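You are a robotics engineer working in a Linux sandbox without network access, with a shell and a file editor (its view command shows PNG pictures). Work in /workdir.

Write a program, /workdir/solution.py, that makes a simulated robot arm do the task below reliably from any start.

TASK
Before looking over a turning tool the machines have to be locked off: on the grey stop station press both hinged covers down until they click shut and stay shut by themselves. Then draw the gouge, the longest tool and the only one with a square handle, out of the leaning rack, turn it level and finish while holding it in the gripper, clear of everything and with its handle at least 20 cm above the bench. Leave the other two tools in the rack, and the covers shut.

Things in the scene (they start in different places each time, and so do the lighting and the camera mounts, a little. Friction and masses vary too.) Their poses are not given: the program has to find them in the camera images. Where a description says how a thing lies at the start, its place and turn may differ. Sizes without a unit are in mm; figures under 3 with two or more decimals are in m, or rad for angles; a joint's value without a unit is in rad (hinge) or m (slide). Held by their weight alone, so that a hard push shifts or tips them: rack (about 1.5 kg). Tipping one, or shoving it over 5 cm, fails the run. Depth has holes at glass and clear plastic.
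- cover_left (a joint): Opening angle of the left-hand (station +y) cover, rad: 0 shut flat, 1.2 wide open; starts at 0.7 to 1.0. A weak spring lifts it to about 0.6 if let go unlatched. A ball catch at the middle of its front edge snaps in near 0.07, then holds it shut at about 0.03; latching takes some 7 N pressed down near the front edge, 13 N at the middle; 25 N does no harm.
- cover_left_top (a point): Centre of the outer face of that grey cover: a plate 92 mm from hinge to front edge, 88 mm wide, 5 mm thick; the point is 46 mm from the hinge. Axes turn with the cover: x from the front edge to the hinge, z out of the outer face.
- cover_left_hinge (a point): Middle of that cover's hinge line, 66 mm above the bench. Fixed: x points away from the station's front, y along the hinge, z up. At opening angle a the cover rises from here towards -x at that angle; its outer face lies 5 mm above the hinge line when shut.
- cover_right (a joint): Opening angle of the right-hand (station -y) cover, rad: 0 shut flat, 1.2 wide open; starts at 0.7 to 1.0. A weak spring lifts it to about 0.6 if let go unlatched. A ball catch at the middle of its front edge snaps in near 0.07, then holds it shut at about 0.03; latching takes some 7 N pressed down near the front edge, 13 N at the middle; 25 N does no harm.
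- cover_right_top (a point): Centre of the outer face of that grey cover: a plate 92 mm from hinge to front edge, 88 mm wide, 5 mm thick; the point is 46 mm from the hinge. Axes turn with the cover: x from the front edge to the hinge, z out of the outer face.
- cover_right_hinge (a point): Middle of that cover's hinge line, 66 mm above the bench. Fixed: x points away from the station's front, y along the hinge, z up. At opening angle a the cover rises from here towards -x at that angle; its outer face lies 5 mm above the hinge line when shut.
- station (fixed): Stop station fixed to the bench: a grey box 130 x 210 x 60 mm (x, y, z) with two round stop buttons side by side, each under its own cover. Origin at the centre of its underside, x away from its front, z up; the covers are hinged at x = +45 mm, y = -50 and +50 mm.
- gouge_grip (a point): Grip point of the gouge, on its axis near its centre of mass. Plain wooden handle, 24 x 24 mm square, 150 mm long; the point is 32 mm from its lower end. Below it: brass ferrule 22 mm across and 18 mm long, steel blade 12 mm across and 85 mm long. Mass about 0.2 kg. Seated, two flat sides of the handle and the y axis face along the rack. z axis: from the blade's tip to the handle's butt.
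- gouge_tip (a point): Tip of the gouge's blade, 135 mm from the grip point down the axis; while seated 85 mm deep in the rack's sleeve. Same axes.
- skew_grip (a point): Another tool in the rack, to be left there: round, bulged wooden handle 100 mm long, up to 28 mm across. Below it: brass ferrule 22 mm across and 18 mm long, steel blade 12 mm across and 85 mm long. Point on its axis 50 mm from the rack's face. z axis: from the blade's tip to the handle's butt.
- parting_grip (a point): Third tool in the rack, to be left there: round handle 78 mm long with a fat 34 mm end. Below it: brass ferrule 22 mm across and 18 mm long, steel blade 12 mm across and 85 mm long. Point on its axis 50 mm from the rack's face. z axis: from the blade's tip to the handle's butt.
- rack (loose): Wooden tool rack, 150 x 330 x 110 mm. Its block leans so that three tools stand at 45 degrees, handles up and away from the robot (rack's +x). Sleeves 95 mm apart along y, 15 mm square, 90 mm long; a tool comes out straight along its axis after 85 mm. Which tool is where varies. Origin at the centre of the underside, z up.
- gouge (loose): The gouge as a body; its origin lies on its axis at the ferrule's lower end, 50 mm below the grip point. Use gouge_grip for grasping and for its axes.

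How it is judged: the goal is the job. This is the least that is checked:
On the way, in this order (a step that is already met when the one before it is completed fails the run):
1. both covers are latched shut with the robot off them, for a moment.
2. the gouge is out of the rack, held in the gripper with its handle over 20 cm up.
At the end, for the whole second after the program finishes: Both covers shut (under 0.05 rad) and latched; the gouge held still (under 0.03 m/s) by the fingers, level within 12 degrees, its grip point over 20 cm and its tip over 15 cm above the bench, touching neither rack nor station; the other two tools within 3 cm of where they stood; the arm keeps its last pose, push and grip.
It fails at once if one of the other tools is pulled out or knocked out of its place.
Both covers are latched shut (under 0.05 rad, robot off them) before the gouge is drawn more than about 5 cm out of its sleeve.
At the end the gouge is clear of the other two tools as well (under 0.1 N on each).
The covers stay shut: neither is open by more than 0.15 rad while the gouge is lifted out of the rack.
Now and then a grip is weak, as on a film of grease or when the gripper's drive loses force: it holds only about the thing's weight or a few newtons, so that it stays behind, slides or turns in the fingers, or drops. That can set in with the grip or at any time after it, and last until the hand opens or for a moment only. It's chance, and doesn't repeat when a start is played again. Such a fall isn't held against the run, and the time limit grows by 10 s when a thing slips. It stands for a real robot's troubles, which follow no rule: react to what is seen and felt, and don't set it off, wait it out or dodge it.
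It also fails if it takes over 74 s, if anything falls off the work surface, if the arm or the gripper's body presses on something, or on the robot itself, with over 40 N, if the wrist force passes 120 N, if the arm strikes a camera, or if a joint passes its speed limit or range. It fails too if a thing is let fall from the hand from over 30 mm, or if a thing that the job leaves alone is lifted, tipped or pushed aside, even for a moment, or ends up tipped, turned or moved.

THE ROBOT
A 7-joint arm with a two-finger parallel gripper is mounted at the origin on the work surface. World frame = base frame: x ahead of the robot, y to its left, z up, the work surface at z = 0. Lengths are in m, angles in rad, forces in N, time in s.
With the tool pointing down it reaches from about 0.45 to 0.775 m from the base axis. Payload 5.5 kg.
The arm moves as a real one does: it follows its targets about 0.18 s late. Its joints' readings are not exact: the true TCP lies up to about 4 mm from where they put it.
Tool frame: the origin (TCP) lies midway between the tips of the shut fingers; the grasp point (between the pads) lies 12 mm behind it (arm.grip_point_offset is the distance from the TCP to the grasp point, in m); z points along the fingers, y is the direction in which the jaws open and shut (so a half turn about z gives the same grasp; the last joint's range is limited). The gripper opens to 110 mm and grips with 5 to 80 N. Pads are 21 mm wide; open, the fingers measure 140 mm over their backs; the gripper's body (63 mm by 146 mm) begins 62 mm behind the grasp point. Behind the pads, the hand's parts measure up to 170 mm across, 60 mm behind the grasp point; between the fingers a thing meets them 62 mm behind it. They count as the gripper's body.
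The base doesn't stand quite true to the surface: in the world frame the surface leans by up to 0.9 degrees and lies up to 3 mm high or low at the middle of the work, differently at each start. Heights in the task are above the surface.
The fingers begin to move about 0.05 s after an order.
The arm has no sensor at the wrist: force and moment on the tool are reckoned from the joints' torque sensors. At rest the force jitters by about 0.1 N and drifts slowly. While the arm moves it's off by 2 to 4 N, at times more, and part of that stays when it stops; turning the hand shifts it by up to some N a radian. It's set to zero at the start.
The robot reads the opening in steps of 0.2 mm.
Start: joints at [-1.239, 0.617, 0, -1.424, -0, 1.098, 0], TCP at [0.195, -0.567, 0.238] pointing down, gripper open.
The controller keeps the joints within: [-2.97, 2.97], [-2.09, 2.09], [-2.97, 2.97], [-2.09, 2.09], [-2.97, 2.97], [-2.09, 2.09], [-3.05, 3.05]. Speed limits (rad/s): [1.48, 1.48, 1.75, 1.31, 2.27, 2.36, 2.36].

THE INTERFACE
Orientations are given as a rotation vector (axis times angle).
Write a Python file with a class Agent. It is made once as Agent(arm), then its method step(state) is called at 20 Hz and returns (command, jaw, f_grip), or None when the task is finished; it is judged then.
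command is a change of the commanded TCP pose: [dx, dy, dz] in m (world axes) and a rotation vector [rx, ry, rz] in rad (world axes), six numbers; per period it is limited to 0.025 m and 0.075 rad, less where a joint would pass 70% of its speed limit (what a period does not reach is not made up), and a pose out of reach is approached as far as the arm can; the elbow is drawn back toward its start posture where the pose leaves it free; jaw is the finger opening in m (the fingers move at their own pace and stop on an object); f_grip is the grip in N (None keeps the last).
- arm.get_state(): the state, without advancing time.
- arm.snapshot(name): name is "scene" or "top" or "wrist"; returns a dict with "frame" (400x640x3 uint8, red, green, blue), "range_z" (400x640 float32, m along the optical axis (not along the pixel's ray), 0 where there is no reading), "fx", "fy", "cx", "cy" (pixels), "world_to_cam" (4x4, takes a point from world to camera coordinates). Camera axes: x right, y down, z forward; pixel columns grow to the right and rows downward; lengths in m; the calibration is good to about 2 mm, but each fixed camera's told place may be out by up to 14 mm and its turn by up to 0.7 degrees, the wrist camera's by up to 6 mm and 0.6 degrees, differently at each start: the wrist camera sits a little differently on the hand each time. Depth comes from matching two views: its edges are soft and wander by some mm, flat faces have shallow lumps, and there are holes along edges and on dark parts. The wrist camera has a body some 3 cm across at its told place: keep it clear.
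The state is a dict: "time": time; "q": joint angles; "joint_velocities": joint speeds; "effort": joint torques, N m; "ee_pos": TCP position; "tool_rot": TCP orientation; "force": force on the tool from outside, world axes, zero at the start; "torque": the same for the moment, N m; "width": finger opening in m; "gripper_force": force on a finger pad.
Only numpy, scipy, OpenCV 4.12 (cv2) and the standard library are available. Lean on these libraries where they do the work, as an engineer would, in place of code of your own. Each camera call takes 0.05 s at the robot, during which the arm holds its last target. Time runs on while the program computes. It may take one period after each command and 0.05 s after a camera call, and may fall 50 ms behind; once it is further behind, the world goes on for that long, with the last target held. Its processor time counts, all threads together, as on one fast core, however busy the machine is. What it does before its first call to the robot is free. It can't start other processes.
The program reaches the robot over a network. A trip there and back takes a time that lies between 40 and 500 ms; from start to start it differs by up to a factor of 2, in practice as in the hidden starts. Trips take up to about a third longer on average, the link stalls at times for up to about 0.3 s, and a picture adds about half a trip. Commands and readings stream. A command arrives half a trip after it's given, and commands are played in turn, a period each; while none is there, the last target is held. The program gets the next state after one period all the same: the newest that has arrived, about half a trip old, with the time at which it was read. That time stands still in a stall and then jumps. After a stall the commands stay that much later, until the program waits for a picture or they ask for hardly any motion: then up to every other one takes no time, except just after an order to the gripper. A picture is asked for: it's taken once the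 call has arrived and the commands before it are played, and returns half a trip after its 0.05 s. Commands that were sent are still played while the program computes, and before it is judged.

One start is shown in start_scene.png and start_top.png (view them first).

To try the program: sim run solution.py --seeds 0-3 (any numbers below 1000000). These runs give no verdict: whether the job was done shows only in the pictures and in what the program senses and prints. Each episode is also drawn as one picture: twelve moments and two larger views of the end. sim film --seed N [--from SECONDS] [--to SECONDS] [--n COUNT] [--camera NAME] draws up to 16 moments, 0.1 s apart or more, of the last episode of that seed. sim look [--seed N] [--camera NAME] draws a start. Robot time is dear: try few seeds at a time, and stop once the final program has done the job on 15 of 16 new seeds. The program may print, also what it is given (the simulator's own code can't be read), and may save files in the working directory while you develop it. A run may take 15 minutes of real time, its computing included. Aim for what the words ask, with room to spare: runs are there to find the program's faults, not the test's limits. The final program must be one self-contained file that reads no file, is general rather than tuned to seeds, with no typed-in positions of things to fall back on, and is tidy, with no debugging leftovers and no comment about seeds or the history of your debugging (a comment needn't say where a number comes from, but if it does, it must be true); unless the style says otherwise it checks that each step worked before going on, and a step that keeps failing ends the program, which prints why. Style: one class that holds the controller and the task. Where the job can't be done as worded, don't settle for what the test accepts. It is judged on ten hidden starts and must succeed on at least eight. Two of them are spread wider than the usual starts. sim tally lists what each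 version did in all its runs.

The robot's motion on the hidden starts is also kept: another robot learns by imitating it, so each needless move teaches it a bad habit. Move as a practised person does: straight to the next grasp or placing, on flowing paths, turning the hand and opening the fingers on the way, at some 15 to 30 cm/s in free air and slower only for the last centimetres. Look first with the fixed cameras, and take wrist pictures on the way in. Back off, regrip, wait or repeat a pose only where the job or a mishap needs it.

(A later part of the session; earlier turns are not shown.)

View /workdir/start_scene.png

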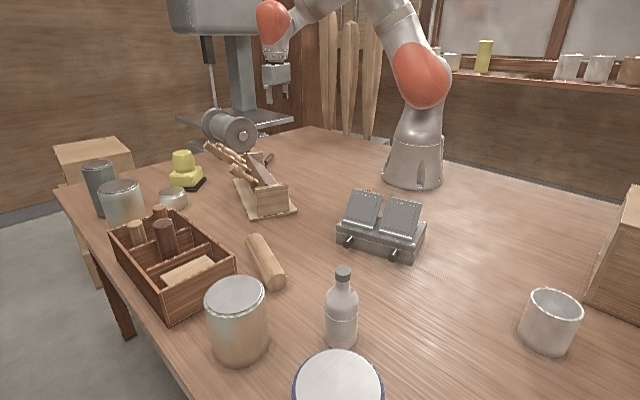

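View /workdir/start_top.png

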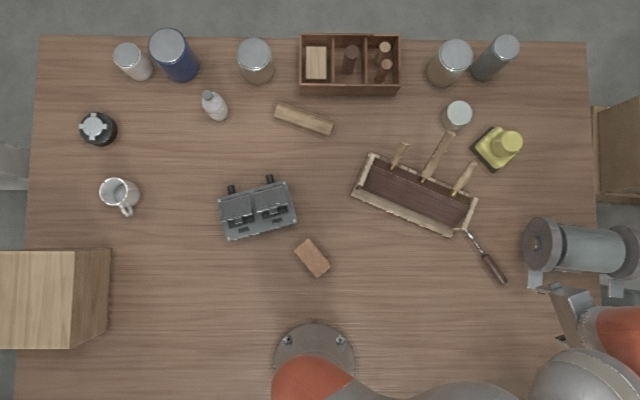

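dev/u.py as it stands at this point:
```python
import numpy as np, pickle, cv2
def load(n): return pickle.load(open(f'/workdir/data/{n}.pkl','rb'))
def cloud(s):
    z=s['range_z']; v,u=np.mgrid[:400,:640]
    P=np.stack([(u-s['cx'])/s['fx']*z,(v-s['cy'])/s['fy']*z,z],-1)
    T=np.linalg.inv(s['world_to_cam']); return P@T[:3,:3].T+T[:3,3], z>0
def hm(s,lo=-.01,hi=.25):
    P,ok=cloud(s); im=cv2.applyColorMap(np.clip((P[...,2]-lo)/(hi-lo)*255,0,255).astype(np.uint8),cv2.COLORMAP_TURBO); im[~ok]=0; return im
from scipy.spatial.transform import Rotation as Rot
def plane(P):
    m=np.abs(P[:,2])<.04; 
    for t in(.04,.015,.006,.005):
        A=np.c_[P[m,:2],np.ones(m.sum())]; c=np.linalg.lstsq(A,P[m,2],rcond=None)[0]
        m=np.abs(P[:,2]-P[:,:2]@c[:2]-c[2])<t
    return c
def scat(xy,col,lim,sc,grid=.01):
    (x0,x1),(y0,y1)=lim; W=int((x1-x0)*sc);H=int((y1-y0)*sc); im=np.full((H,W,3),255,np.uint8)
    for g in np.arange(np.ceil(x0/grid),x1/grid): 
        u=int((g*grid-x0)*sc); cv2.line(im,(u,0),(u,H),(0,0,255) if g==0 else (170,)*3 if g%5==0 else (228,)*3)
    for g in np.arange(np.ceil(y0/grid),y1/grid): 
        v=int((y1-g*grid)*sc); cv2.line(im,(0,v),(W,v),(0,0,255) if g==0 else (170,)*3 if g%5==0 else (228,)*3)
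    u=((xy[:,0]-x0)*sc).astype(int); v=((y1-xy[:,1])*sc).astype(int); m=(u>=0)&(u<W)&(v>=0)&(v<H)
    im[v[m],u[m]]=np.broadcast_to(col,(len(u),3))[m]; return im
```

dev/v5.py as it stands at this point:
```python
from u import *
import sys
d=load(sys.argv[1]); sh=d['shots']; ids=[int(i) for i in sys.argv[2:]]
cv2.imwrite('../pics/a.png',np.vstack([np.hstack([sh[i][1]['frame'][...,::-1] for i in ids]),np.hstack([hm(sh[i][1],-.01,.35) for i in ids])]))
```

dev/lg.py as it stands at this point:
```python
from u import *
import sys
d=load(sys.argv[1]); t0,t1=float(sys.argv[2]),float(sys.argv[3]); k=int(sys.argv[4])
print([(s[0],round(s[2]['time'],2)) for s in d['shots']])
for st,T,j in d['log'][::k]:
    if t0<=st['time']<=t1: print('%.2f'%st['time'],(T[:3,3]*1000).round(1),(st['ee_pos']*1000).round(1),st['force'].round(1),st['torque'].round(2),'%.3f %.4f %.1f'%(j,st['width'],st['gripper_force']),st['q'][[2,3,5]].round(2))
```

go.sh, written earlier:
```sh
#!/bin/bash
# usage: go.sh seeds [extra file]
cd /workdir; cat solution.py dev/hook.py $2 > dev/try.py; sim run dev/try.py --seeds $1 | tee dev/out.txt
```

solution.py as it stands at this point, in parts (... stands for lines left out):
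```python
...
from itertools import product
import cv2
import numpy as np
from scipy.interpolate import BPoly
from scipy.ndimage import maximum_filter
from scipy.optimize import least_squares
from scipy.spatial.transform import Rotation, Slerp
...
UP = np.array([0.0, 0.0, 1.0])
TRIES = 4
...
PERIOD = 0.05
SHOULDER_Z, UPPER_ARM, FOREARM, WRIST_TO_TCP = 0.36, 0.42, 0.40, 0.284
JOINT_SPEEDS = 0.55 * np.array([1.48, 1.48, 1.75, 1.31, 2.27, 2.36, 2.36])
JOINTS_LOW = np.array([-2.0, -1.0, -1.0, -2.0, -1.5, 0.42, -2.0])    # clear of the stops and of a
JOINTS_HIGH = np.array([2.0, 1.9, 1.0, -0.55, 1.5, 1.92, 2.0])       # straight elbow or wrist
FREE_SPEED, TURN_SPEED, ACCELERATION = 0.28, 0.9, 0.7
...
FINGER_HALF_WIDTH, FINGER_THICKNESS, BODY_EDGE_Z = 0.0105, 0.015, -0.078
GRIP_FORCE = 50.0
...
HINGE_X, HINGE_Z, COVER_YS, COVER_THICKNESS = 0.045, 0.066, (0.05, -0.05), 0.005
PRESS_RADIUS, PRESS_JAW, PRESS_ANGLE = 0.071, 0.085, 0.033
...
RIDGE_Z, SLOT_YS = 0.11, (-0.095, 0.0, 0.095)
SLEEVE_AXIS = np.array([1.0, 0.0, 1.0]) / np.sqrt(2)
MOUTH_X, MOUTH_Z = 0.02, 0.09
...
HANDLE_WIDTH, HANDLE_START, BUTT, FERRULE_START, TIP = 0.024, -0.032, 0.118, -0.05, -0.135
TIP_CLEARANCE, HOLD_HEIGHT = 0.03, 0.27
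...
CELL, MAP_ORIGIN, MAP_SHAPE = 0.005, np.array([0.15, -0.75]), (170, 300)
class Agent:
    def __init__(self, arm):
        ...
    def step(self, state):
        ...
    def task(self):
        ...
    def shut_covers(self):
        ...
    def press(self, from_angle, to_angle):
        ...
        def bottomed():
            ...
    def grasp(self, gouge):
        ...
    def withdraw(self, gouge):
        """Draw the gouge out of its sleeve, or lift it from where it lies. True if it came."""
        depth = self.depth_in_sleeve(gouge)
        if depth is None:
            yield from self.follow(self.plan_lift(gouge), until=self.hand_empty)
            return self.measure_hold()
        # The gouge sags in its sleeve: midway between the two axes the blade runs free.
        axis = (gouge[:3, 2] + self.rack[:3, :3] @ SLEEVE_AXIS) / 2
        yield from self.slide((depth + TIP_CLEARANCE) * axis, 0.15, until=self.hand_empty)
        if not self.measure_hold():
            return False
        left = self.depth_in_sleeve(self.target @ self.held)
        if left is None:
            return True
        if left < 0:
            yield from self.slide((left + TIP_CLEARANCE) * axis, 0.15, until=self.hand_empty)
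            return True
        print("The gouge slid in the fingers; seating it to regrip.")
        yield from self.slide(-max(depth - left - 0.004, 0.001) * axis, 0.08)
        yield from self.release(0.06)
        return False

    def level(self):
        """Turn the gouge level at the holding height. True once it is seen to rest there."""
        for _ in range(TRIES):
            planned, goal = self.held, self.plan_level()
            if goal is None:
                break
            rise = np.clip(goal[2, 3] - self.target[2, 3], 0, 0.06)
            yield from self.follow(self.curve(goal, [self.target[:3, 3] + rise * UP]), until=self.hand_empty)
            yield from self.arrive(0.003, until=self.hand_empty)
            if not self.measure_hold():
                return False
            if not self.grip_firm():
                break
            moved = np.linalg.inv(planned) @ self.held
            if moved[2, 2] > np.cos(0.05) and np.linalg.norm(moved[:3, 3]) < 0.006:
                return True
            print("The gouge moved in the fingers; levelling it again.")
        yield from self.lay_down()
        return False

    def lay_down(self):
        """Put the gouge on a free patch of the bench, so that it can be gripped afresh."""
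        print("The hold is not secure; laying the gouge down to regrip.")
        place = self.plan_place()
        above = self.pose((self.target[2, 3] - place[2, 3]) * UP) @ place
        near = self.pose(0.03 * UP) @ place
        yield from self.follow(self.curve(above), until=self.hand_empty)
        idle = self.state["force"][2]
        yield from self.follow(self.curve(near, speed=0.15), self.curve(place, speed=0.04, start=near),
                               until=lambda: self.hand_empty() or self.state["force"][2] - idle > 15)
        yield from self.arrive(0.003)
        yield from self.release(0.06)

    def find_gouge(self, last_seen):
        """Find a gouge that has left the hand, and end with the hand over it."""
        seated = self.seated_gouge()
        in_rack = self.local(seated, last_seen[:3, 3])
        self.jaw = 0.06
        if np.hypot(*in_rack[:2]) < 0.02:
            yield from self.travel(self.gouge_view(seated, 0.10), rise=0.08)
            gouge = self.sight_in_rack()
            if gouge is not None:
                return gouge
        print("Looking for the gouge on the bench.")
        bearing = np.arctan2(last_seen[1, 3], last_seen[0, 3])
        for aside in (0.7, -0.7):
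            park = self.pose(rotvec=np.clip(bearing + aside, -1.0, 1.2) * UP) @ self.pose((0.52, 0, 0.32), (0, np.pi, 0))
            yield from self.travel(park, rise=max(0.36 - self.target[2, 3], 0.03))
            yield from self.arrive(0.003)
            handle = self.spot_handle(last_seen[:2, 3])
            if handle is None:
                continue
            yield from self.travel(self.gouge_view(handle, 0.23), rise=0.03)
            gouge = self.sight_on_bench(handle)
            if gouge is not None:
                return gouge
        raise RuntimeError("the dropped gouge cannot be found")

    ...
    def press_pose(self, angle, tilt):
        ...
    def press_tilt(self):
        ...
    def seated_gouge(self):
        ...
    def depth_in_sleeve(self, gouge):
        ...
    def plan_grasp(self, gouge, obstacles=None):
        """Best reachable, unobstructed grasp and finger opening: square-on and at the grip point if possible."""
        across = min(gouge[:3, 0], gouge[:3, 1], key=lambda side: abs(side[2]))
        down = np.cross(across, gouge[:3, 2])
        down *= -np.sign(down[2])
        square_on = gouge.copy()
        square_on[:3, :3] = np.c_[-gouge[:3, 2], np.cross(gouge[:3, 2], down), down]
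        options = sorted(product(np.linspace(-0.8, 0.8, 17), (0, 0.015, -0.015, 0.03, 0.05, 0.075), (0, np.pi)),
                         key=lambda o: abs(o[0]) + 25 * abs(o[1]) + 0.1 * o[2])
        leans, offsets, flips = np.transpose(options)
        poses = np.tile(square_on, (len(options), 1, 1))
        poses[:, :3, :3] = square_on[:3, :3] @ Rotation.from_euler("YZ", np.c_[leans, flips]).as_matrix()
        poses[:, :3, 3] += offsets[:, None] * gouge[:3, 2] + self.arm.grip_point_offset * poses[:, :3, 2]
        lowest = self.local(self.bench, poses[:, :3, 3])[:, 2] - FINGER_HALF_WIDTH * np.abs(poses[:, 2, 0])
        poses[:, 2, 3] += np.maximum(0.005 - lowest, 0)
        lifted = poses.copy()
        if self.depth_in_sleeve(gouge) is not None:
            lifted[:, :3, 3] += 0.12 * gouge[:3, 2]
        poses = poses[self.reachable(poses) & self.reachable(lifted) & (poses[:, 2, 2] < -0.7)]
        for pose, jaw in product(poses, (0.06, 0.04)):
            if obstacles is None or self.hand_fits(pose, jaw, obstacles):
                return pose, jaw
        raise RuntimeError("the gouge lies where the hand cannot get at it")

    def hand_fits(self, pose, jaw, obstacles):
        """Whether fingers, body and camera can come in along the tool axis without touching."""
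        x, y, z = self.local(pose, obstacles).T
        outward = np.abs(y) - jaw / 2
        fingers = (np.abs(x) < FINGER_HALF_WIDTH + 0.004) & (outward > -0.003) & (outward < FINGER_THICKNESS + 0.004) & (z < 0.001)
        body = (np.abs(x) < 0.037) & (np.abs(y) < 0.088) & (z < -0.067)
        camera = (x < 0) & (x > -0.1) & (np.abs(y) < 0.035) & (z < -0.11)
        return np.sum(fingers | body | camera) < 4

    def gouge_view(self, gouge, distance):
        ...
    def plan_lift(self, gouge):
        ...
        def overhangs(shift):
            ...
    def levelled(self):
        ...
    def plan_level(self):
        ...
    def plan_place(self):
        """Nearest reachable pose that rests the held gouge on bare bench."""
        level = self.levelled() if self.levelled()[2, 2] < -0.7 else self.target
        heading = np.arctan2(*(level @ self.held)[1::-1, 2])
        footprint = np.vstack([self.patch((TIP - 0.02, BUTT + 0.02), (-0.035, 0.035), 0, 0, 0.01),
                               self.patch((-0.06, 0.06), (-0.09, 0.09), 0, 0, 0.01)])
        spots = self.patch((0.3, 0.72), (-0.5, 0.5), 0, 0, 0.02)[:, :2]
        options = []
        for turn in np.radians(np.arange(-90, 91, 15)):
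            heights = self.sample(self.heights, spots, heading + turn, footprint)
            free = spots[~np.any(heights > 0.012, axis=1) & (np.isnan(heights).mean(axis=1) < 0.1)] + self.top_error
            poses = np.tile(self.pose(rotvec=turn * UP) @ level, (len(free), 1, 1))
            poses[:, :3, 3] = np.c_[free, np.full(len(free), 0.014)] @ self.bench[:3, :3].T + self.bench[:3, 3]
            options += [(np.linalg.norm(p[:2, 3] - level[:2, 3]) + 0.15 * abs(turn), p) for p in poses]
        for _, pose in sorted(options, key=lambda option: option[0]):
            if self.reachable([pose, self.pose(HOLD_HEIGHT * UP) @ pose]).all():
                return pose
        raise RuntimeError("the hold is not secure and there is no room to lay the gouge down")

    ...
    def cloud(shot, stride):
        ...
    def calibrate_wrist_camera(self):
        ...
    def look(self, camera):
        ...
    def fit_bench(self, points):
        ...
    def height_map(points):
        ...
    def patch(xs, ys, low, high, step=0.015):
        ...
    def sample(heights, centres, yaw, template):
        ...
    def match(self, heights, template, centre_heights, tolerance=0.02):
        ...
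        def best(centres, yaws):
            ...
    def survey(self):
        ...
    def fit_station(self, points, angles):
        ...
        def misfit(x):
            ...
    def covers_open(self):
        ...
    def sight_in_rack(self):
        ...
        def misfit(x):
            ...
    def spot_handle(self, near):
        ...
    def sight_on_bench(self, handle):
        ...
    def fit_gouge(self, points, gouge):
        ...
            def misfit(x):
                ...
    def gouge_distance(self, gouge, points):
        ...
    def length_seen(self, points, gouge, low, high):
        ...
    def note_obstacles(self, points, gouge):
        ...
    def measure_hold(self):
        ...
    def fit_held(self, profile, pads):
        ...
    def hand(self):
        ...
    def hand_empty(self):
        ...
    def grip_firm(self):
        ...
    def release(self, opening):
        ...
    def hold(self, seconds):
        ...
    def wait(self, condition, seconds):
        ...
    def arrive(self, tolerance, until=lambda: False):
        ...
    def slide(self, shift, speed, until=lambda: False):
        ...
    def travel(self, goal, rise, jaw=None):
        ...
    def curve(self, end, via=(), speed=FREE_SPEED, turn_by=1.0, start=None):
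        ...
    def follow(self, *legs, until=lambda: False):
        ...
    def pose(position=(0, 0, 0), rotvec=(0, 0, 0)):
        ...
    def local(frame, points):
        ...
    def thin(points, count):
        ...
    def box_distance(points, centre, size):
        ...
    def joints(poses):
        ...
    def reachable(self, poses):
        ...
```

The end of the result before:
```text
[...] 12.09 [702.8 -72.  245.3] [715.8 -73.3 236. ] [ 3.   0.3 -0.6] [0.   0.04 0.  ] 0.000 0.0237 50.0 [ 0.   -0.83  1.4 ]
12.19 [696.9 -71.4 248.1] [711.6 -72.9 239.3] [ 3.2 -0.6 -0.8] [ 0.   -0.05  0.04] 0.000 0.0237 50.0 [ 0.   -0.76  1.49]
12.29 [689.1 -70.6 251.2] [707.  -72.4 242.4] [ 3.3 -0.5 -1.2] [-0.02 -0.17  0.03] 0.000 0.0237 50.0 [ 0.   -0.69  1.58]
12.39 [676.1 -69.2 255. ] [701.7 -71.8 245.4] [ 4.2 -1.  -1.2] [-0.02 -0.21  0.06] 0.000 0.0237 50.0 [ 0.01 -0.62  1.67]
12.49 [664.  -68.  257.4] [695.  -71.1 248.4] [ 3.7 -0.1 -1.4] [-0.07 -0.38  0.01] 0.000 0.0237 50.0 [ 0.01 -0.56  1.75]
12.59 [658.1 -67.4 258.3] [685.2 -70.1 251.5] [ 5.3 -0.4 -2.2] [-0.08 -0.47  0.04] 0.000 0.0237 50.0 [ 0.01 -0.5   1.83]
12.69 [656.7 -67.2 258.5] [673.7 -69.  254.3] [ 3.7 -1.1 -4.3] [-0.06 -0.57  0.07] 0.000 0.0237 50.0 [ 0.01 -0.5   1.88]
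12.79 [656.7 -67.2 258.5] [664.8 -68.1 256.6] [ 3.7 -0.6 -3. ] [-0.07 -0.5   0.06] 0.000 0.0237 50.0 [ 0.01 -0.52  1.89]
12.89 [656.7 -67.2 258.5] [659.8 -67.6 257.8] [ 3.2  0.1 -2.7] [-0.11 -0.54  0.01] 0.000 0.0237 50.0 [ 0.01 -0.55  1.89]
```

```bash
cd /workdir; python3 - <<'E'
s=open('solution.py').read()
s=s.replace("self.curve(goal, [self.target[:3, 3] + rise * UP])","self.curve(goal, [self.target[:3, 3] + rise * UP, goal[:3, 3]])")
open('solution.py','w').write(s)
E
cat > dev/inj.py <<'E'

import os as _os
_B2 = Agent
class Agent(_B2):
    def __init__(s, arm):
        super().__init__(arm); s.ph = None; s.n = 0; s.used = False; s.seen = set()
        for i, m in enumerate(open('/workdir/dev/modes.txt').read().split()):
            try: _os.mkdir(f'/workdir/dev/lock/{i}'); s.mode = m; break
            except FileExistsError: pass
        print('MODE', s.mode)
    def enter(s, name):
        s.ph = None if name in s.seen else name; s.seen.add(name); s.n = 0
    def withdraw(s, g): s.enter('draw'); return (yield from super().withdraw(g))
    def level(s): s.enter('level'); return (yield from super().level())
    def release(s, o): s.ph = None; yield from super().release(o)
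    def find_gouge(s, l):
        s.ph = None; s._p('find', l[:3, 3].round(3)); return (yield from super().find_gouge(l))
    def spot_handle(s, n):
        h = super().spot_handle(n); s._p('spot', None if h is None else (h[:3, 3].round(3), h[:3, 2].round(2))); return h
    def press(s, a, b):
        if s.mode == 'short' and not s.used:
            s.used = True; yield from s.follow(s.curve(s.press_pose(0.25, s.press_tilt()), speed=0.1))
        else: yield from super().press(a, b)
    def tamper(s, r):
        c, j, f = r; s.n += 1
        if s.mode != 'short':
            ph, a, b, kind = s.mode.split(',')
            if s.ph == ph and int(a) <= s.n <= int(b):
                if kind == 'weak': f = 5.0
                else: j = float(kind)
        return c, j, f
E
cat > dev/inj.sh <<'E'
#!/bin/bash
cd /workdir; rm -rf dev/lock; mkdir dev/lock; S=$1; shift; echo "$@" > dev/modes.txt; dev/go.sh $S dev/inj.py | grep -v ' press \['
E
chmod +x dev/inj.sh; dev/inj.sh 20-23 draw,1,16,0.026 draw,1,8,0.026 level,1,6,0.04 level,18,24,0.04
```

```text
seed 20: ran (22.51 s, 0.35 s of it while the program computed)
  peaks (forces smoothed over 0.04 s; joint_speed as a share of its limit): {'wrist_N': 29.21, 'joint_speed': 0.49}
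  printed:
    MODE level,1,6,0.04
    9.12 gouge [ 0.474 -0.203  0.128] [ 0.74 -0.06  0.67] depth 0.0852501528237015
    10.72 grasped [ 0.     -0.     -0.0125] ang -124.4 w 0.0240 f 50 [ -6.6 -11.5   1. ] [-0.42  0.59 -0.02 -1.88  0.13  0.55 -0.47]
    11.72 hold True [-0.0006  0.     -0.0117] ang -124.1 world [ 0.558 -0.209  0.206] pitch 41.8 w 0.0240 f 49
    The gouge is not in the hand.
    12.40 hold False [-0.0006  0.     -0.0117] ang -124.1 world [ 0.557 -0.208  0.253] pitch 28.9 w 0.0059 f 0
    12.40 find [ 0.557 -0.208  0.253]
    Looking for the gouge on the bench.
    14.61 spot (array([ 0.625, -0.215,  0.018]), array([ 1.  , -0.07, -0.03]))
    16.76 gouge [ 0.592 -0.211  0.017] [ 1.   -0.07 -0.03] depth None
    18.88 grasped [-0.0001 -0.0001 -0.0095] ang -90.0 w 0.0237 f 50 [-1.8 -1.8  3.4] [-0.36  1.03 -0.   -1.34  0.06  0.81 -0.33]
    20.14 hold True [-0.0001  0.     -0.009 ] ang -89.8 world [ 0.592 -0.211  0.209] pitch -1.6 w 0.0237 f 50
    21.07 hold True [-0.0001  0.     -0.009 ] ang -89.7 world [ 0.591 -0.211  0.27 ] pitch -0.1 w 0.0237 f 50
    Done: the covers are latched and the gouge is held level.
    log r880509
seed 21: ran (20.17 s, 0.78 s of it while the program computed)
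  peaks (forces smoothed over 0.04 s; joint_speed as a share of its limit): {'wrist_N': 23.63, 'joint_speed': 0.54}
  printed:
    MODE level,18,24,0.04
    9.18 gouge [ 0.685 -0.127  0.124] [ 0.75 -0.06  0.66] depth 0.08567950901584451
    11.10 grasped [ 0.      0.     -0.0125] ang -112.9 w 0.0237 f 50 [-0.2  2.2  3.1] [-0.18  0.83 -0.01 -1.46  0.03  0.53 -0.12]
    12.10 hold True [-0.0003  0.     -0.0119] ang -112.8 world [ 0.77  -0.135  0.202] pitch 41.4 w 0.0237 f 50
    The gouge is not in the hand.
    13.77 hold False [-0.0003  0.     -0.0119] ang -112.8 world [ 0.65  -0.113  0.27 ] pitch -0.0 w 0.0026 f 0
    13.77 find [ 0.65  -0.113  0.27 ]
    Looking for the gouge on the bench.
    16.11 spot (array([ 0.754, -0.122,  0.047]), array([ 0.82, -0.1 , -0.56]))
    18.68 gouge [ 0.724 -0.114  0.06 ] [ 0.85 -0.08 -0.53] depth None
    Stopped: the gouge lies where the hand cannot get at it.
    log r876550
seed 22: ran (19.09 s, 0.49 s of it while the program computed)
  peaks (forces smoothed over 0.04 s; joint_speed as a share of its limit): {'wrist_N': 26.16, 'joint_speed': 0.54}
  printed:
    MODE draw,1,16,0.026
    8.83 gouge [ 0.578 -0.06   0.122] [0.71 0.21 0.67] depth 0.08441457447642264
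    10.68 grasped [ 0.      0.     -0.0125] ang -118.6 w 0.0237 f 50 [ 2.6 -4.4  3.6] [-0.23  0.67  0.11 -1.76  0.05  0.5  -0.48]
    11.67 hold True [0.0748 0.     0.0298] ang -118.4 world [ 0.597 -0.054  0.142] pitch 41.7 w 0.0237 f 50
    The gouge slid in the fingers; seating it to regrip.
    12.55 find [ 0.58  -0.059  0.126]
    13.51 gouge [ 0.583 -0.058  0.127] [0.71 0.24 0.66] depth 0.07664795503111378
    14.98 grasped [ 0.      0.     -0.0125] ang -118.6 w 0.0237 f 50 [ 0.5 -4.6  2.9] [-0.1   0.66  0.   -1.76  0.01  0.48 -0.38]
    15.93 hold True [-0.0001  0.     -0.0123] ang -118.5 world [ 0.657 -0.034  0.2  ] pitch 41.4 w 0.0237 f 50
    17.61 hold True [-0.0001  0.     -0.0123] ang -118.4 world [ 0.656 -0.03   0.27 ] pitch -0.1 w 0.0237 f 50
    Done: the covers are latched and the gouge is held level.
    log r874219
seed 23: ran (15.23 s, 0.78 s of it while the program computed)
  peaks (forces smoothed over 0.04 s; joint_speed as a share of its limit): {'wrist_N': 23.73, 'joint_speed': 0.54}
  printed:
    MODE draw,1,8,0.026
    8.58 gouge [ 0.569 -0.093  0.129] [ 0.74 -0.02  0.67] depth 0.0848536712720608
    10.38 grasped [ 0.      0.     -0.0125] ang -118.6 w 0.0240 f 50 [-1.3 10.8  2.9] [-0.21  0.65  0.04 -1.78  0.03  0.48 -0.18]
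    11.38 hold True [0.0248 0.     0.0019] ang -118.6 world [ 0.632 -0.094  0.188] pitch 42.0 w 0.0237 f 50
    13.58 hold True [0.0247 0.     0.002 ] ang -118.6 world [ 0.594 -0.087  0.27 ] pitch 0.0 w 0.0237 f 50
    Done: the covers are latched and the gouge is held level.
    log r862143
seed 20 drawn, picture: /workdir/pics/film_21_20.png
seed 21 drawn, picture: /workdir/pics/film_21_21.png
seed 22 drawn, picture: /workdir/pics/film_21_22.png
seed 23 drawn, picture: /workdir/pics/film_21_23.png
4 run
```

```bash
cd /workdir/dev; export OPENBLAS_NUM_THREADS=1; python3 -c "
from u import *
for n in ('r876550','r880509'): print([s[0] for s in load(n)['shots']])"; python3 v5.py r876550 -2 -1; python3 lg.py r880509 9.5 11.8 2; python3 lg.py r862143 9.5 11.4 2
```

View /workdir/pics/a.png

```text
['wrist', 'top', 'wrist', 'scene', 'wrist', 'wrist', 'top', 'wrist']
['wrist', 'top', 'wrist', 'scene', 'wrist', 'wrist', 'top', 'wrist', 'wrist', 'wrist']
[('wrist', 0.0), ('top', 0.0), ('wrist', 4.38), ('scene', 9.12), ('wrist', 9.12), ('wrist', 11.72), ('top', 14.61), ('wrist', 16.76), ('wrist', 20.14), ('wrist', 21.07)]
9.58 [ 474.9 -208.7  195.9] [ 479.7 -212.4  214.2] [-3.5 -2.9  2.1] [0.01 0.31 0.24] 0.060 0.0599 0.0 [-0.06 -1.82  0.77]
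9.68 [ 472. -206.  178.] [ 478.7 -211.7  210.8] [-3.2 -3.4  2.2] [-0.07  0.3   0.19] 0.060 0.0599 0.0 [-0.06 -1.82  0.76]
9.78 [ 471.  -204.2  159. ] [ 476.8 -210.1  202.4] [-3.5 -3.7  2.6] [-0.06  0.32  0.16] 0.060 0.0599 0.0 [-0.06 -1.83  0.74]
9.88 [ 471.7 -203.5  143. ] [ 474.3 -207.9  188.7] [-4.6 -3.4  1.7] [-0.05  0.38  0.29] 0.060 0.0599 0.0 [-0.05 -1.85  0.71]
9.97 [ 472.8 -203.4  133.4] [ 472.6 -205.8  171.8] [-4.6 -3.5  0.9] [-0.07  0.38  0.23] 0.060 0.0599 0.0 [-0.05 -1.87  0.67]
10.08 [ 473.8 -203.4  125.8] [ 472.  -204.4  154. ] [-4.6 -3.1 -0.5] [-0.09  0.4   0.27] 0.060 0.0599 0.0 [-0.04 -1.88  0.63]
10.18 [ 474.8 -203.4  118.4] [ 472.4 -203.8  142.3] [-4.3 -2.4 -1.2] [-0.14  0.42  0.27] 0.060 0.0599 0.0 [-0.04 -1.88  0.61]
10.28 [ 475.3 -203.4  115.2] [ 473.2 -203.5  132.5] [-3.5 -3.1 -0. ] [-0.11  0.36  0.2 ] 0.060 0.0599 0.0 [-0.03 -1.88  0.59]
10.38 [ 475.3 -203.4  115.2] [ 474.1 -203.5  124.4] [-3.4 -3.   0.1] [-0.07  0.34  0.21] 0.060 0.0599 0.0 [-0.03 -1.88  0.57]
10.47 [ 475.3 -203.4  115.2] [ 474.7 -203.4  118.9] [-4.1 -2.7 -0.8] [-0.12  0.39  0.27] 0.000 0.0599 0.0 [-0.03 -1.88  0.56]
10.57 [ 475.3 -203.4  115.2] [ 475.1 -203.4  116.5] [-4.  -2.9 -0.5] [-0.16  0.42  0.26] 0.000 0.0599 0.0 [-0.02 -1.88  0.55]
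10.68 [ 475.3 -203.4  115.2] [ 475.2 -203.4  115.6] [-4.2 -2.9 -0.4] [-0.17  0.41  0.26] 0.000 0.0341 0.0 [-0.02 -1.88  0.55]
10.78 [ 477.8 -203.6  117.5] [ 475.3 -203.8  115.4] [-6.4 -8.   3.9] [-1.44  0.77  0.53] 0.000 0.0240 49.7 [-0.02 -1.88  0.55]
10.88 [ 485.  -204.   124.5] [ 475.3 -203.8  115.4] [-8.9 -8.4  1.1] [-1.51  1.28  0.53] 0.000 0.0240 49.7 [-0.02 -1.88  0.55]
10.97 [ 495.6 -204.7  134.5] [ 476.3 -203.7  116.4] [-9.7 -7.8 -7.1] [-1.46  1.39  0.55] 0.000 0.0240 49.7 [-0.02 -1.88  0.56]
11.07 [ 506.3 -205.4  144.7] [ 480.7 -204.   120.6] [-9.8 -8.9 -6.2] [-1.44  1.27  0.6 ] 0.000 0.0240 49.7 [-0.02 -1.86  0.57]
11.18 [ 517.  -206.1  154.8] [ 488.5 -204.5  127.7] [-7.9 -7.1 -3.8] [-1.07  1.    0.56] 0.000 0.0240 49.6 [-0.02 -1.84  0.6 ]
11.28 [ 527.6 -206.7  165. ] [ 498.9 -205.2  137.5] [-7.4 -5.3 -3.1] [-0.79  0.85  0.58] 0.000 0.0240 49.6 [-0.02 -1.81  0.63]
11.38 [ 538.3 -207.4  175.1] [ 509.3 -205.8  147.3] [-5.4 -5.1 -2.6] [-0.6   0.69  0.41] 0.000 0.0240 49.5 [-0.02 -1.77  0.66]
11.47 [ 548.9 -208.1  185.2] [ 519.  -206.4  156.5] [-4.9 -4.9 -3.4] [-0.57  0.66  0.33] 0.000 0.0240 49.5 [-0.02 -1.74  0.7 ]
11.57 [ 556.2 -208.6  192.1] [ 529.7 -207.   166.6] [-4.4 -3.5 -2.2] [-0.25  0.53  0.31] 0.000 0.0240 49.4 [-0.02 -1.7   0.73]
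11.68 [ 558.6 -208.7  194.5] [ 541.1 -207.7  177.5] [-3.2 -1.8 -1.9] [-0.07  0.41  0.27] 0.000 0.0240 49.4 [-0.02 -1.66  0.77]
[('wrist', 0.0), ('top', 0.0), ('wrist', 4.53), ('scene', 8.58), ('wrist', 8.58), ('wrist', 11.38), ('wrist', 13.58)]
9.57 [567.  -92.7 138.2] [564.7 -93.  183.3] [-5.1  4.6  1.3] [-0.22  0.28 -0.95] 0.060 0.0599 0.0 [ 0.04 -1.78  0.61]
9.68 [568.8 -92.7 130.6] [564.7 -92.9 166.1] [-5.8  4.4  0.1] [-0.2   0.26 -1.07] 0.060 0.0599 0.0 [ 0.04 -1.79  0.57]
9.78 [570.6 -92.8 123.2] [565.8 -92.7 150.1] [-5.3  4.5  0.1] [-0.29  0.28 -1.04] 0.060 0.0599 0.0 [ 0.04 -1.79  0.54]
9.88 [572.  -92.8 117.3] [567.3 -92.8 139.2] [-5.3  4.5 -0.1] [-0.17  0.26 -1.03] 0.060 0.0599 0.0 [ 0.04 -1.79  0.52]
9.98 [572.2 -92.8 116.6] [569.1 -92.8 130.5] [-5.   4.6 -0.5] [-0.08  0.25 -0.96] 0.060 0.0599 0.0 [ 0.04 -1.79  0.51]
10.07 [572.2 -92.8 116.6] [570.5 -92.8 123.9] [-3.8  5.4 -1.2] [-0.08  0.27 -0.83] 0.060 0.0599 0.0 [ 0.04 -1.79  0.49]
10.18 [572.2 -92.8 116.6] [571.5 -92.8 119.3] [-3.2  5.1 -0.2] [-0.19  0.3  -0.73] 0.000 0.0599 0.0 [ 0.04 -1.78  0.49]
10.28 [572.2 -92.8 116.6] [571.9 -92.8 117.4] [-3.3  5.  -0.1] [-0.14  0.29 -0.7 ] 0.000 0.0552 0.0 [ 0.04 -1.78  0.48]
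10.38 [573.1 -92.8 117.4] [572.1 -92.7 116.9] [-1.3 10.8  2.9] [ 1.48 -0.1  -0.59] 0.000 0.0240 49.9 [ 0.04 -1.78  0.48]
10.47 [577.7 -92.9 121.8] [572.2 -92.6 116.8] [-5.5  8.1  6.3] [ 0.44  0.49 -0.63] 0.000 0.0237 49.7 [ 0.04 -1.78  0.48]
10.58 [587.2 -93.2 130.8] [572.5 -92.8 116.9] [-3.8  4.9 -0.5] [-0.09  0.31 -0.72] 0.000 0.0256 0.0 [ 0.04 -1.78  0.48]
10.68 [597.9 -93.5 140.9] [574.7 -92.9 119. ] [-4.6  5.  -1. ] [-0.07  0.34 -0.76] 0.000 0.0258 0.0 [ 0.04 -1.77  0.49]
10.78 [608.5 -93.8 150.9] [579.9 -93.  123.9] [-5.4  4.8 -1.3] [-0.05  0.31 -0.91] 0.000 0.0261 0.0 [ 0.04 -1.76  0.51]
10.88 [619.2 -94.1 161. ] [589.4 -93.3 132.6] [-3.6  3.7 -0.6] [-0.05  0.29 -0.67] 0.000 0.0261 0.0 [ 0.03 -1.72  0.54]
10.98 [629.9 -94.3 171.1] [599.2 -93.3 141.8] [-4.3  7.4 -4.8] [ 0.93  0.54 -0.78] 0.000 0.0237 50.0 [ 0.03 -1.69  0.57]
11.08 [640.6 -94.6 181.2] [609.7 -93.6 151.7] [-4.9  6.6 -3.4] [ 0.71  0.52 -0.9 ] 0.000 0.0237 50.0 [ 0.03 -1.65  0.61]
11.18 [650.1 -94.9 190.2] [619.5 -93.9 160.9] [-5.3  6.4 -2.5] [ 0.49  0.48 -1.03] 0.000 0.0237 50.0 [ 0.03 -1.62  0.64]
11.28 [654.7 -95.  194.6] [630.2 -94.2 171. ] [-5.7  6.4 -1.5] [ 0.23  0.46 -1.1 ] 0.000 0.0237 50.0 [ 0.03 -1.58  0.68]
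11.38 [656.1 -95.1 195.9] [641.3 -94.6 181.5] [-4.9  5.4 -1.2] [ 0.17  0.37 -1.06] 0.000 0.0237 50.0 [ 0.03 -1.53  0.72]
```

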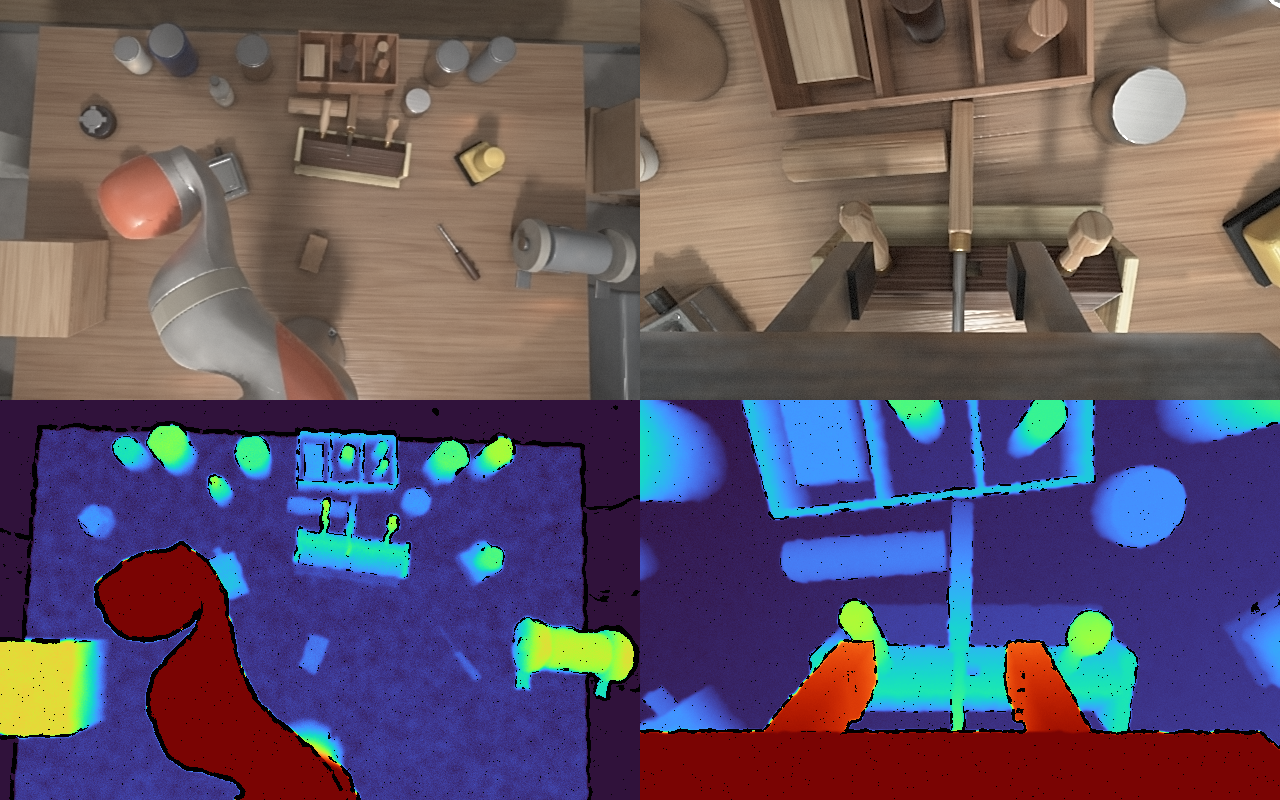

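```bash
cd /workdir/dev; export OPENBLAS_NUM_THREADS=1; cat > t4.py <<'E'
import sys; sys.path.insert(0,'..')
from u import *
import solution as S
class A:
    grip_point_offset=.0125
    def snapshot(s,n): return s.s
ar=A(); ims=[];tiles=[]
for n in ('r880509','r862143','r876550','r874219','r759458','r759790','r755895','r752454'):
    d=load(n); sh=d['shots']; a=S.Agent(ar); a.state=d['log'][0][0]; ar.s=sh[0][1]; a.calibrate_wrist_camera()
    p=a.local(a.mount,a.cloud(sh[0][1],1)); B=p[(abs(p[:,1])<.055)&(p[:,2]<-.072)&(abs(p[:,0]+.024)<.002)]
    rz=np.polyfit(B[:,1],B[:,0],1)[0]
    ys=np.arange(-.045,.045,.005); e=[np.percentile(B[abs(B[:,1]-y)<.003,2],97) for y in ys]; rx=np.polyfit(ys,e,1)[0]
    p=a.local(a.mount,a.cloud(sh[5][1],1)); H=p[(abs(p[:,1])<.016)&(p[:,2]<0)&(p[:,2]>-.08)&(p[:,0]<-.025)&(p[:,0]>-.09)]
    c=[np.percentile(H[abs(H[:,0]-x)<.005,1],(2,98)).mean() if (abs(H[:,0]-x)<.005).any() else np.nan for x in(-.03,-.05,-.08)]
    L=d['log']; i=next(i for i,l in enumerate(L) if l[2]==0); k=next(i for i,l in enumerate(L) if l[0]['gripper_force']>40 and l[2]==0)
    R=Rot.from_rotvec(L[i][0]['tool_rot']).as_matrix()
    print(n,'rz %.2f rx %.2f deg'%(np.degrees(rz),np.degrees(rx)),'handle y',(np.array(c)*1e3).round(1),'dF tool',((L[k][0]['force']-L[i][0]['force'])@R).round(1))
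    if len(ims)<4:
        s=sh[3][1]; P,ok=cloud(s); T=a.pose(sh[3][2]['ee_pos'],sh[3][2]['tool_rot']); c=(s['world_to_cam']@T@[0,0,-.08,1]); u=int(c[0]/c[2]*s['fx']+s['cx']); v=int(c[1]/c[2]*s['fy']+s['cy'])
        ims.append(cv2.resize(s['frame'][max(v-50,0):max(v-50,0)+100,u-50:u+50,::-1],None,fx=4,fy=4,interpolation=cv2.INTER_CUBIC))
cv2.imwrite('../pics/a.png',np.hstack(ims))
E
python3 t4.py
```

View /workdir/pics/a.png

```text
r880509 rz 0.17 rx -0.32 deg handle y [0.3 0.7 2. ] dF tool [ 1.7 -8.9 -2.1]
r862143 rz -0.08 rx 0.09 deg handle y [-0.7 -0.7 -1. ] dF tool [-3.2  5.5 -3.2]
r876550 rz 0.19 rx 0.19 deg handle y [-0.7 -0.9 -1.2] dF tool [ 0.8  1.2 -2.6]
r874219 rz 0.40 rx -0.04 deg handle y [-0.1  nan  nan] dF tool [ 0.3 -3.1 -4.1]
r759458 rz 0.24 rx -0.26 deg handle y [-0.7 -0.4 -0.4] dF tool [-0.5 -1.3 -2.2]
r759790 rz 0.11 rx 0.58 deg handle y [-0.4 -0.3 -0.1] dF tool [-0.   0.3 -2.2]
r755895 rz -0.06 rx -0.54 deg handle y [-0.7 -0.7 -0.6] dF tool [-0.1 -0.8 -3.5]
r752454 rz 0.02 rx 0.35 deg handle y [-0.2  0.2  0.3] dF tool [-0.8  2.7 -2. ]
```

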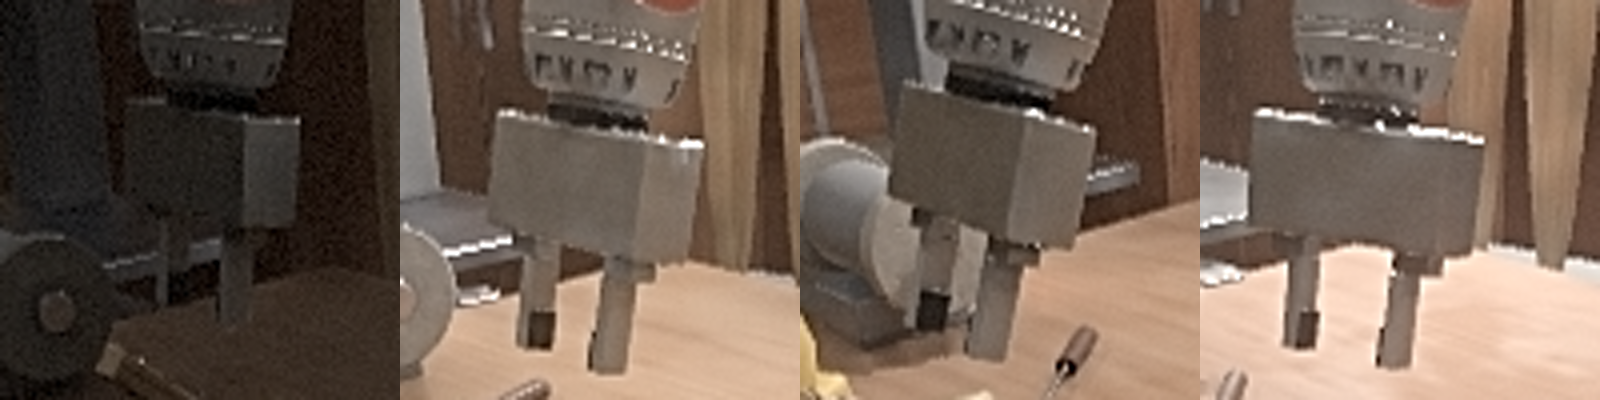

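```bash
cd /workdir; export OPENBLAS_NUM_THREADS=1; python3 - <<'E'
s=open('solution.py').read()
def R(a,b):
    global s
    assert s.count(a)==1,a
    s=s.replace(a,b)
R('''        options = sorted(product(np.linspace(-0.8, 0.8, 17), (0, 0.015, -0.015, 0.03, 0.05, 0.075), (0, np.pi)),
                         key=lambda o: abs(o[0]) + 25 * abs(o[1]) + 0.1 * o[2])
        leans, offsets, flips = np.transpose(options)
        poses = np.tile(square_on, (len(options), 1, 1))
        poses[:, :3, :3] = square_on[:3, :3] @ Rotation.from_euler("YZ", np.c_[leans, flips]).as_matrix()
        poses[:, :3, 3] += offsets[:, None] * gouge[:3, 2] + self.arm.grip_point_offset * poses[:, :3, 2]
''','''        seated = self.depth_in_sleeve(gouge) is not None
        rolls = (0,) if seated else (0, 0.12, -0.12, 0.25, -0.25)
        # Roll about the handle, lean along it, half turn of the hand, distance from the grip point.
        options = np.array(list(product(rolls, np.linspace(-0.8, 0.8, 17), (0, np.pi), (0, 0.015, -0.015, 0.03, 0.05, 0.075))))
        options = options[np.argsort(np.abs(options) @ (4, 1, 0.1, 25))]
        poses = np.tile(square_on, (len(options), 1, 1))
        poses[:, :3, :3] = square_on[:3, :3] @ Rotation.from_euler("XYZ", options[:, :3]).as_matrix()
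        poses[:, :3, 3] += options[:, 3:] * gouge[:3, 2] + self.arm.grip_point_offset * poses[:, :3, 2]
''')
R('''        lowest = self.local(self.bench, poses[:, :3, 3])[:, 2] - FINGER_HALF_WIDTH * np.abs(poses[:, 2, 0])
        poses[:, 2, 3] += np.maximum(0.005 - lowest, 0)
        lifted = poses.copy()
        if self.depth_in_sleeve(gouge) is not None:
            lifted[:, :3, 3] += 0.12 * gouge[:3, 2]
''','''        lowest = self.local(self.bench, poses[:, :3, 3])[:, 2] - np.abs(poses[:, 2, :2]) @ (FINGER_HALF_WIDTH, 0.045)
        poses[:, 2, 3] += np.maximum(0.004 - lowest, 0)
        lifted = poses.copy()
        lifted[:, :3, 3] += 0.12 * (gouge[:3, 2] if seated else UP)
''')
R("(np.abs(y) < 0.088)","(np.abs(y) < 0.077)")
R("        self.jaw = 0.06\n        if np.hypot","        yield from self.release(0.06)\n        if np.hypot")
R('''        above = self.pose((self.target[2, 3] - place[2, 3]) * UP) @ place
''','''        above = self.pose(HOLD_HEIGHT * UP) @ place
''')
R("self.follow(self.curve(above), until","self.follow(self.curve(above, [self.target[:3, 3] + 0.05 * UP]), until")
R('''        options = []
        for turn''','''        spots = spots[np.linalg.norm(spots, axis=1) > 0.45]
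        options = []
        for turn''')
open('solution.py','w').write(s)
E
cd dev; python3 t3.py | head -8 | cut -c1-300; cat > t5.py <<'E'
import sys; sys.path.insert(0,'..')
from u import *
import solution as S, time
class A:
    grip_point_offset=.0125
    def snapshot(s,n): return s.s
ar=A(); d=load(sys.argv[1]); sh=d['shots']; a=S.Agent(ar)
def use(i): a.state=sh[i][2]; ar.s=sh[i][1]
use(0); a.calibrate_wrist_camera(); use(1); a.survey(); use(2); a.fit_station(a.look('wrist'),(.85,.85)); use(4); g=a.sight_in_rack()
k=[i for i,s in enumerate(sh) if s[0]=='top'][1]
use(k); h=a.spot_handle(g[:2,3]); print(h); use(k+1); g=a.sight_on_bench(h); print(g); t=time.process_time(); p,j=a.plan_grasp(g,a.nearby); print(p.round(3),j,(np.linalg.inv(p)@g).round(3),a.joints([p]),time.process_time()-t)
E
python3 t5.py r876550
```

```text
[0.612 0.18 ] [ 0.452 -0.218] -0.095 0.0 tilt 0.25 [ 0.    -0.    -0.013] [ 0.55 -0.31  0.26] [[-1.7, 0.2, 0.7, -0.6], [-1.7, 0.2, 0.5, -0.7], [-0.7, -0.2, 1.9, -0.3]] [ 0.68 -0.18  0.01] 1.16
[0.452 0.188] [ 0.542 -0.238] 0.095 0.0 tilt 0.25 [ 0.     0.    -0.013] [ 0.6  -0.16  0.26] [[-1.5, -0.0, 0.8, 0.0], [-1.6, -0.0, 0.6, 0.0], [-0.7, 0.0, 1.9, 0.0]] [ 0.32 -0.32  0.01] 2.42
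[0.576 0.282] [ 0.582 -0.082] 0.095 0.0 tilt 0.25 [ 0.     0.    -0.013] [0.62 0.03 0.26] [[-1.6, 0.1, 0.7, -0.2], [-1.7, 0.1, 0.5, -0.2], [-0.7, -0.1, 1.9, -0.1]] [0.36 0.28 0.01] 1.4
[0.59  0.233] [ 0.536 -0.247] 0.0 0.0 tilt 0.25 [ 0.    -0.    -0.013] [ 0.57 -0.26  0.26] [[-1.5, 0.0, 0.8, -0.0], [-1.6, 0.0, 0.6, -0.1], [-0.7, -0.0, 1.9, -0.0]] [0.48 0.04 0.01] 0.15
[0.56  0.255] [ 0.462 -0.184] -0.095 0.0 tilt 0.25 [ 0.     0.    -0.012] [ 0.56 -0.29  0.26] [[-1.8, 0.1, 0.7, -0.5], [-1.8, 0.2, 0.5, -0.5], [-0.7, -0.1, 1.9, -0.2]] [ 0.66 -0.22  0.01] 0.17
[0.436 0.423] [ 0.52  -0.205] 0.0 0.0 tilt 0.25 [ 0.    -0.    -0.013] [ 0.57 -0.24  0.26] [[-1.6, -0.0, 0.7, 0.1], [-1.7, -0.0, 0.5, 0.1], [-0.7, 0.0, 1.9, 0.0]] [0.56 0.06 0.01] 0.14
[0.446 0.224] [ 0.596 -0.127] -0.095 0.0 tilt 0.45 [ 0.     0.    -0.013] [ 0.67 -0.17  0.26] [[-1.5, 0.4, 0.6, -0.9], [-1.5, 0.5, 0.5, -1.0], [-0.6, -0.1, 1.8, -0.4]] [ 0.52 -0.4   0.01] 0.16
[0.532 0.273] [ 0.55  -0.075] 0.0 0.0 tilt 0.25 [ 0.    -0.    -0.013] [ 0.61 -0.09  0.26] [[-1.7, -0.0, 0.7, 0.1], [-1.7, -0.0, 0.5, 0.1], [-0.7, 0.0, 1.9, 0.1]] [ 0.48 -0.34  0.01] 0.18
[[-0.5612166   0.11308914  0.81990656  0.75357055]
 [ 0.05130855  0.99346973 -0.10190848 -0.12248564]
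 [-0.82607709 -0.01512451 -0.56335414  0.04660361]
 [ 0.          0.          0.          1.        ]]
[[-0.51700485  0.12623834  0.84662262  0.72375985]
 [ 0.10515017  0.99094075 -0.08354557 -0.11361689]
 [-0.84949951  0.04582905 -0.52559516  0.06038468]
 [ 0.          0.          0.          1.        ]]
[[-0.974  0.187 -0.129  0.722]
 [ 0.164  0.971  0.173 -0.111]
 [ 0.158  0.147 -0.976  0.048]
 [ 0.     0.     0.     1.   ]] 0.06 [[ 0.387  0.047 -0.921  0.   ]
 [-0.12   0.993 -0.     0.   ]
 [ 0.914  0.11   0.389 -0.013]
 [ 0.     0.     0.     1.   ]] [[-0.20850746  1.29586503  0.         -0.6553792   0.14623592  1.35714204
  -0.0729799 ]] 0.01330192100000005
```

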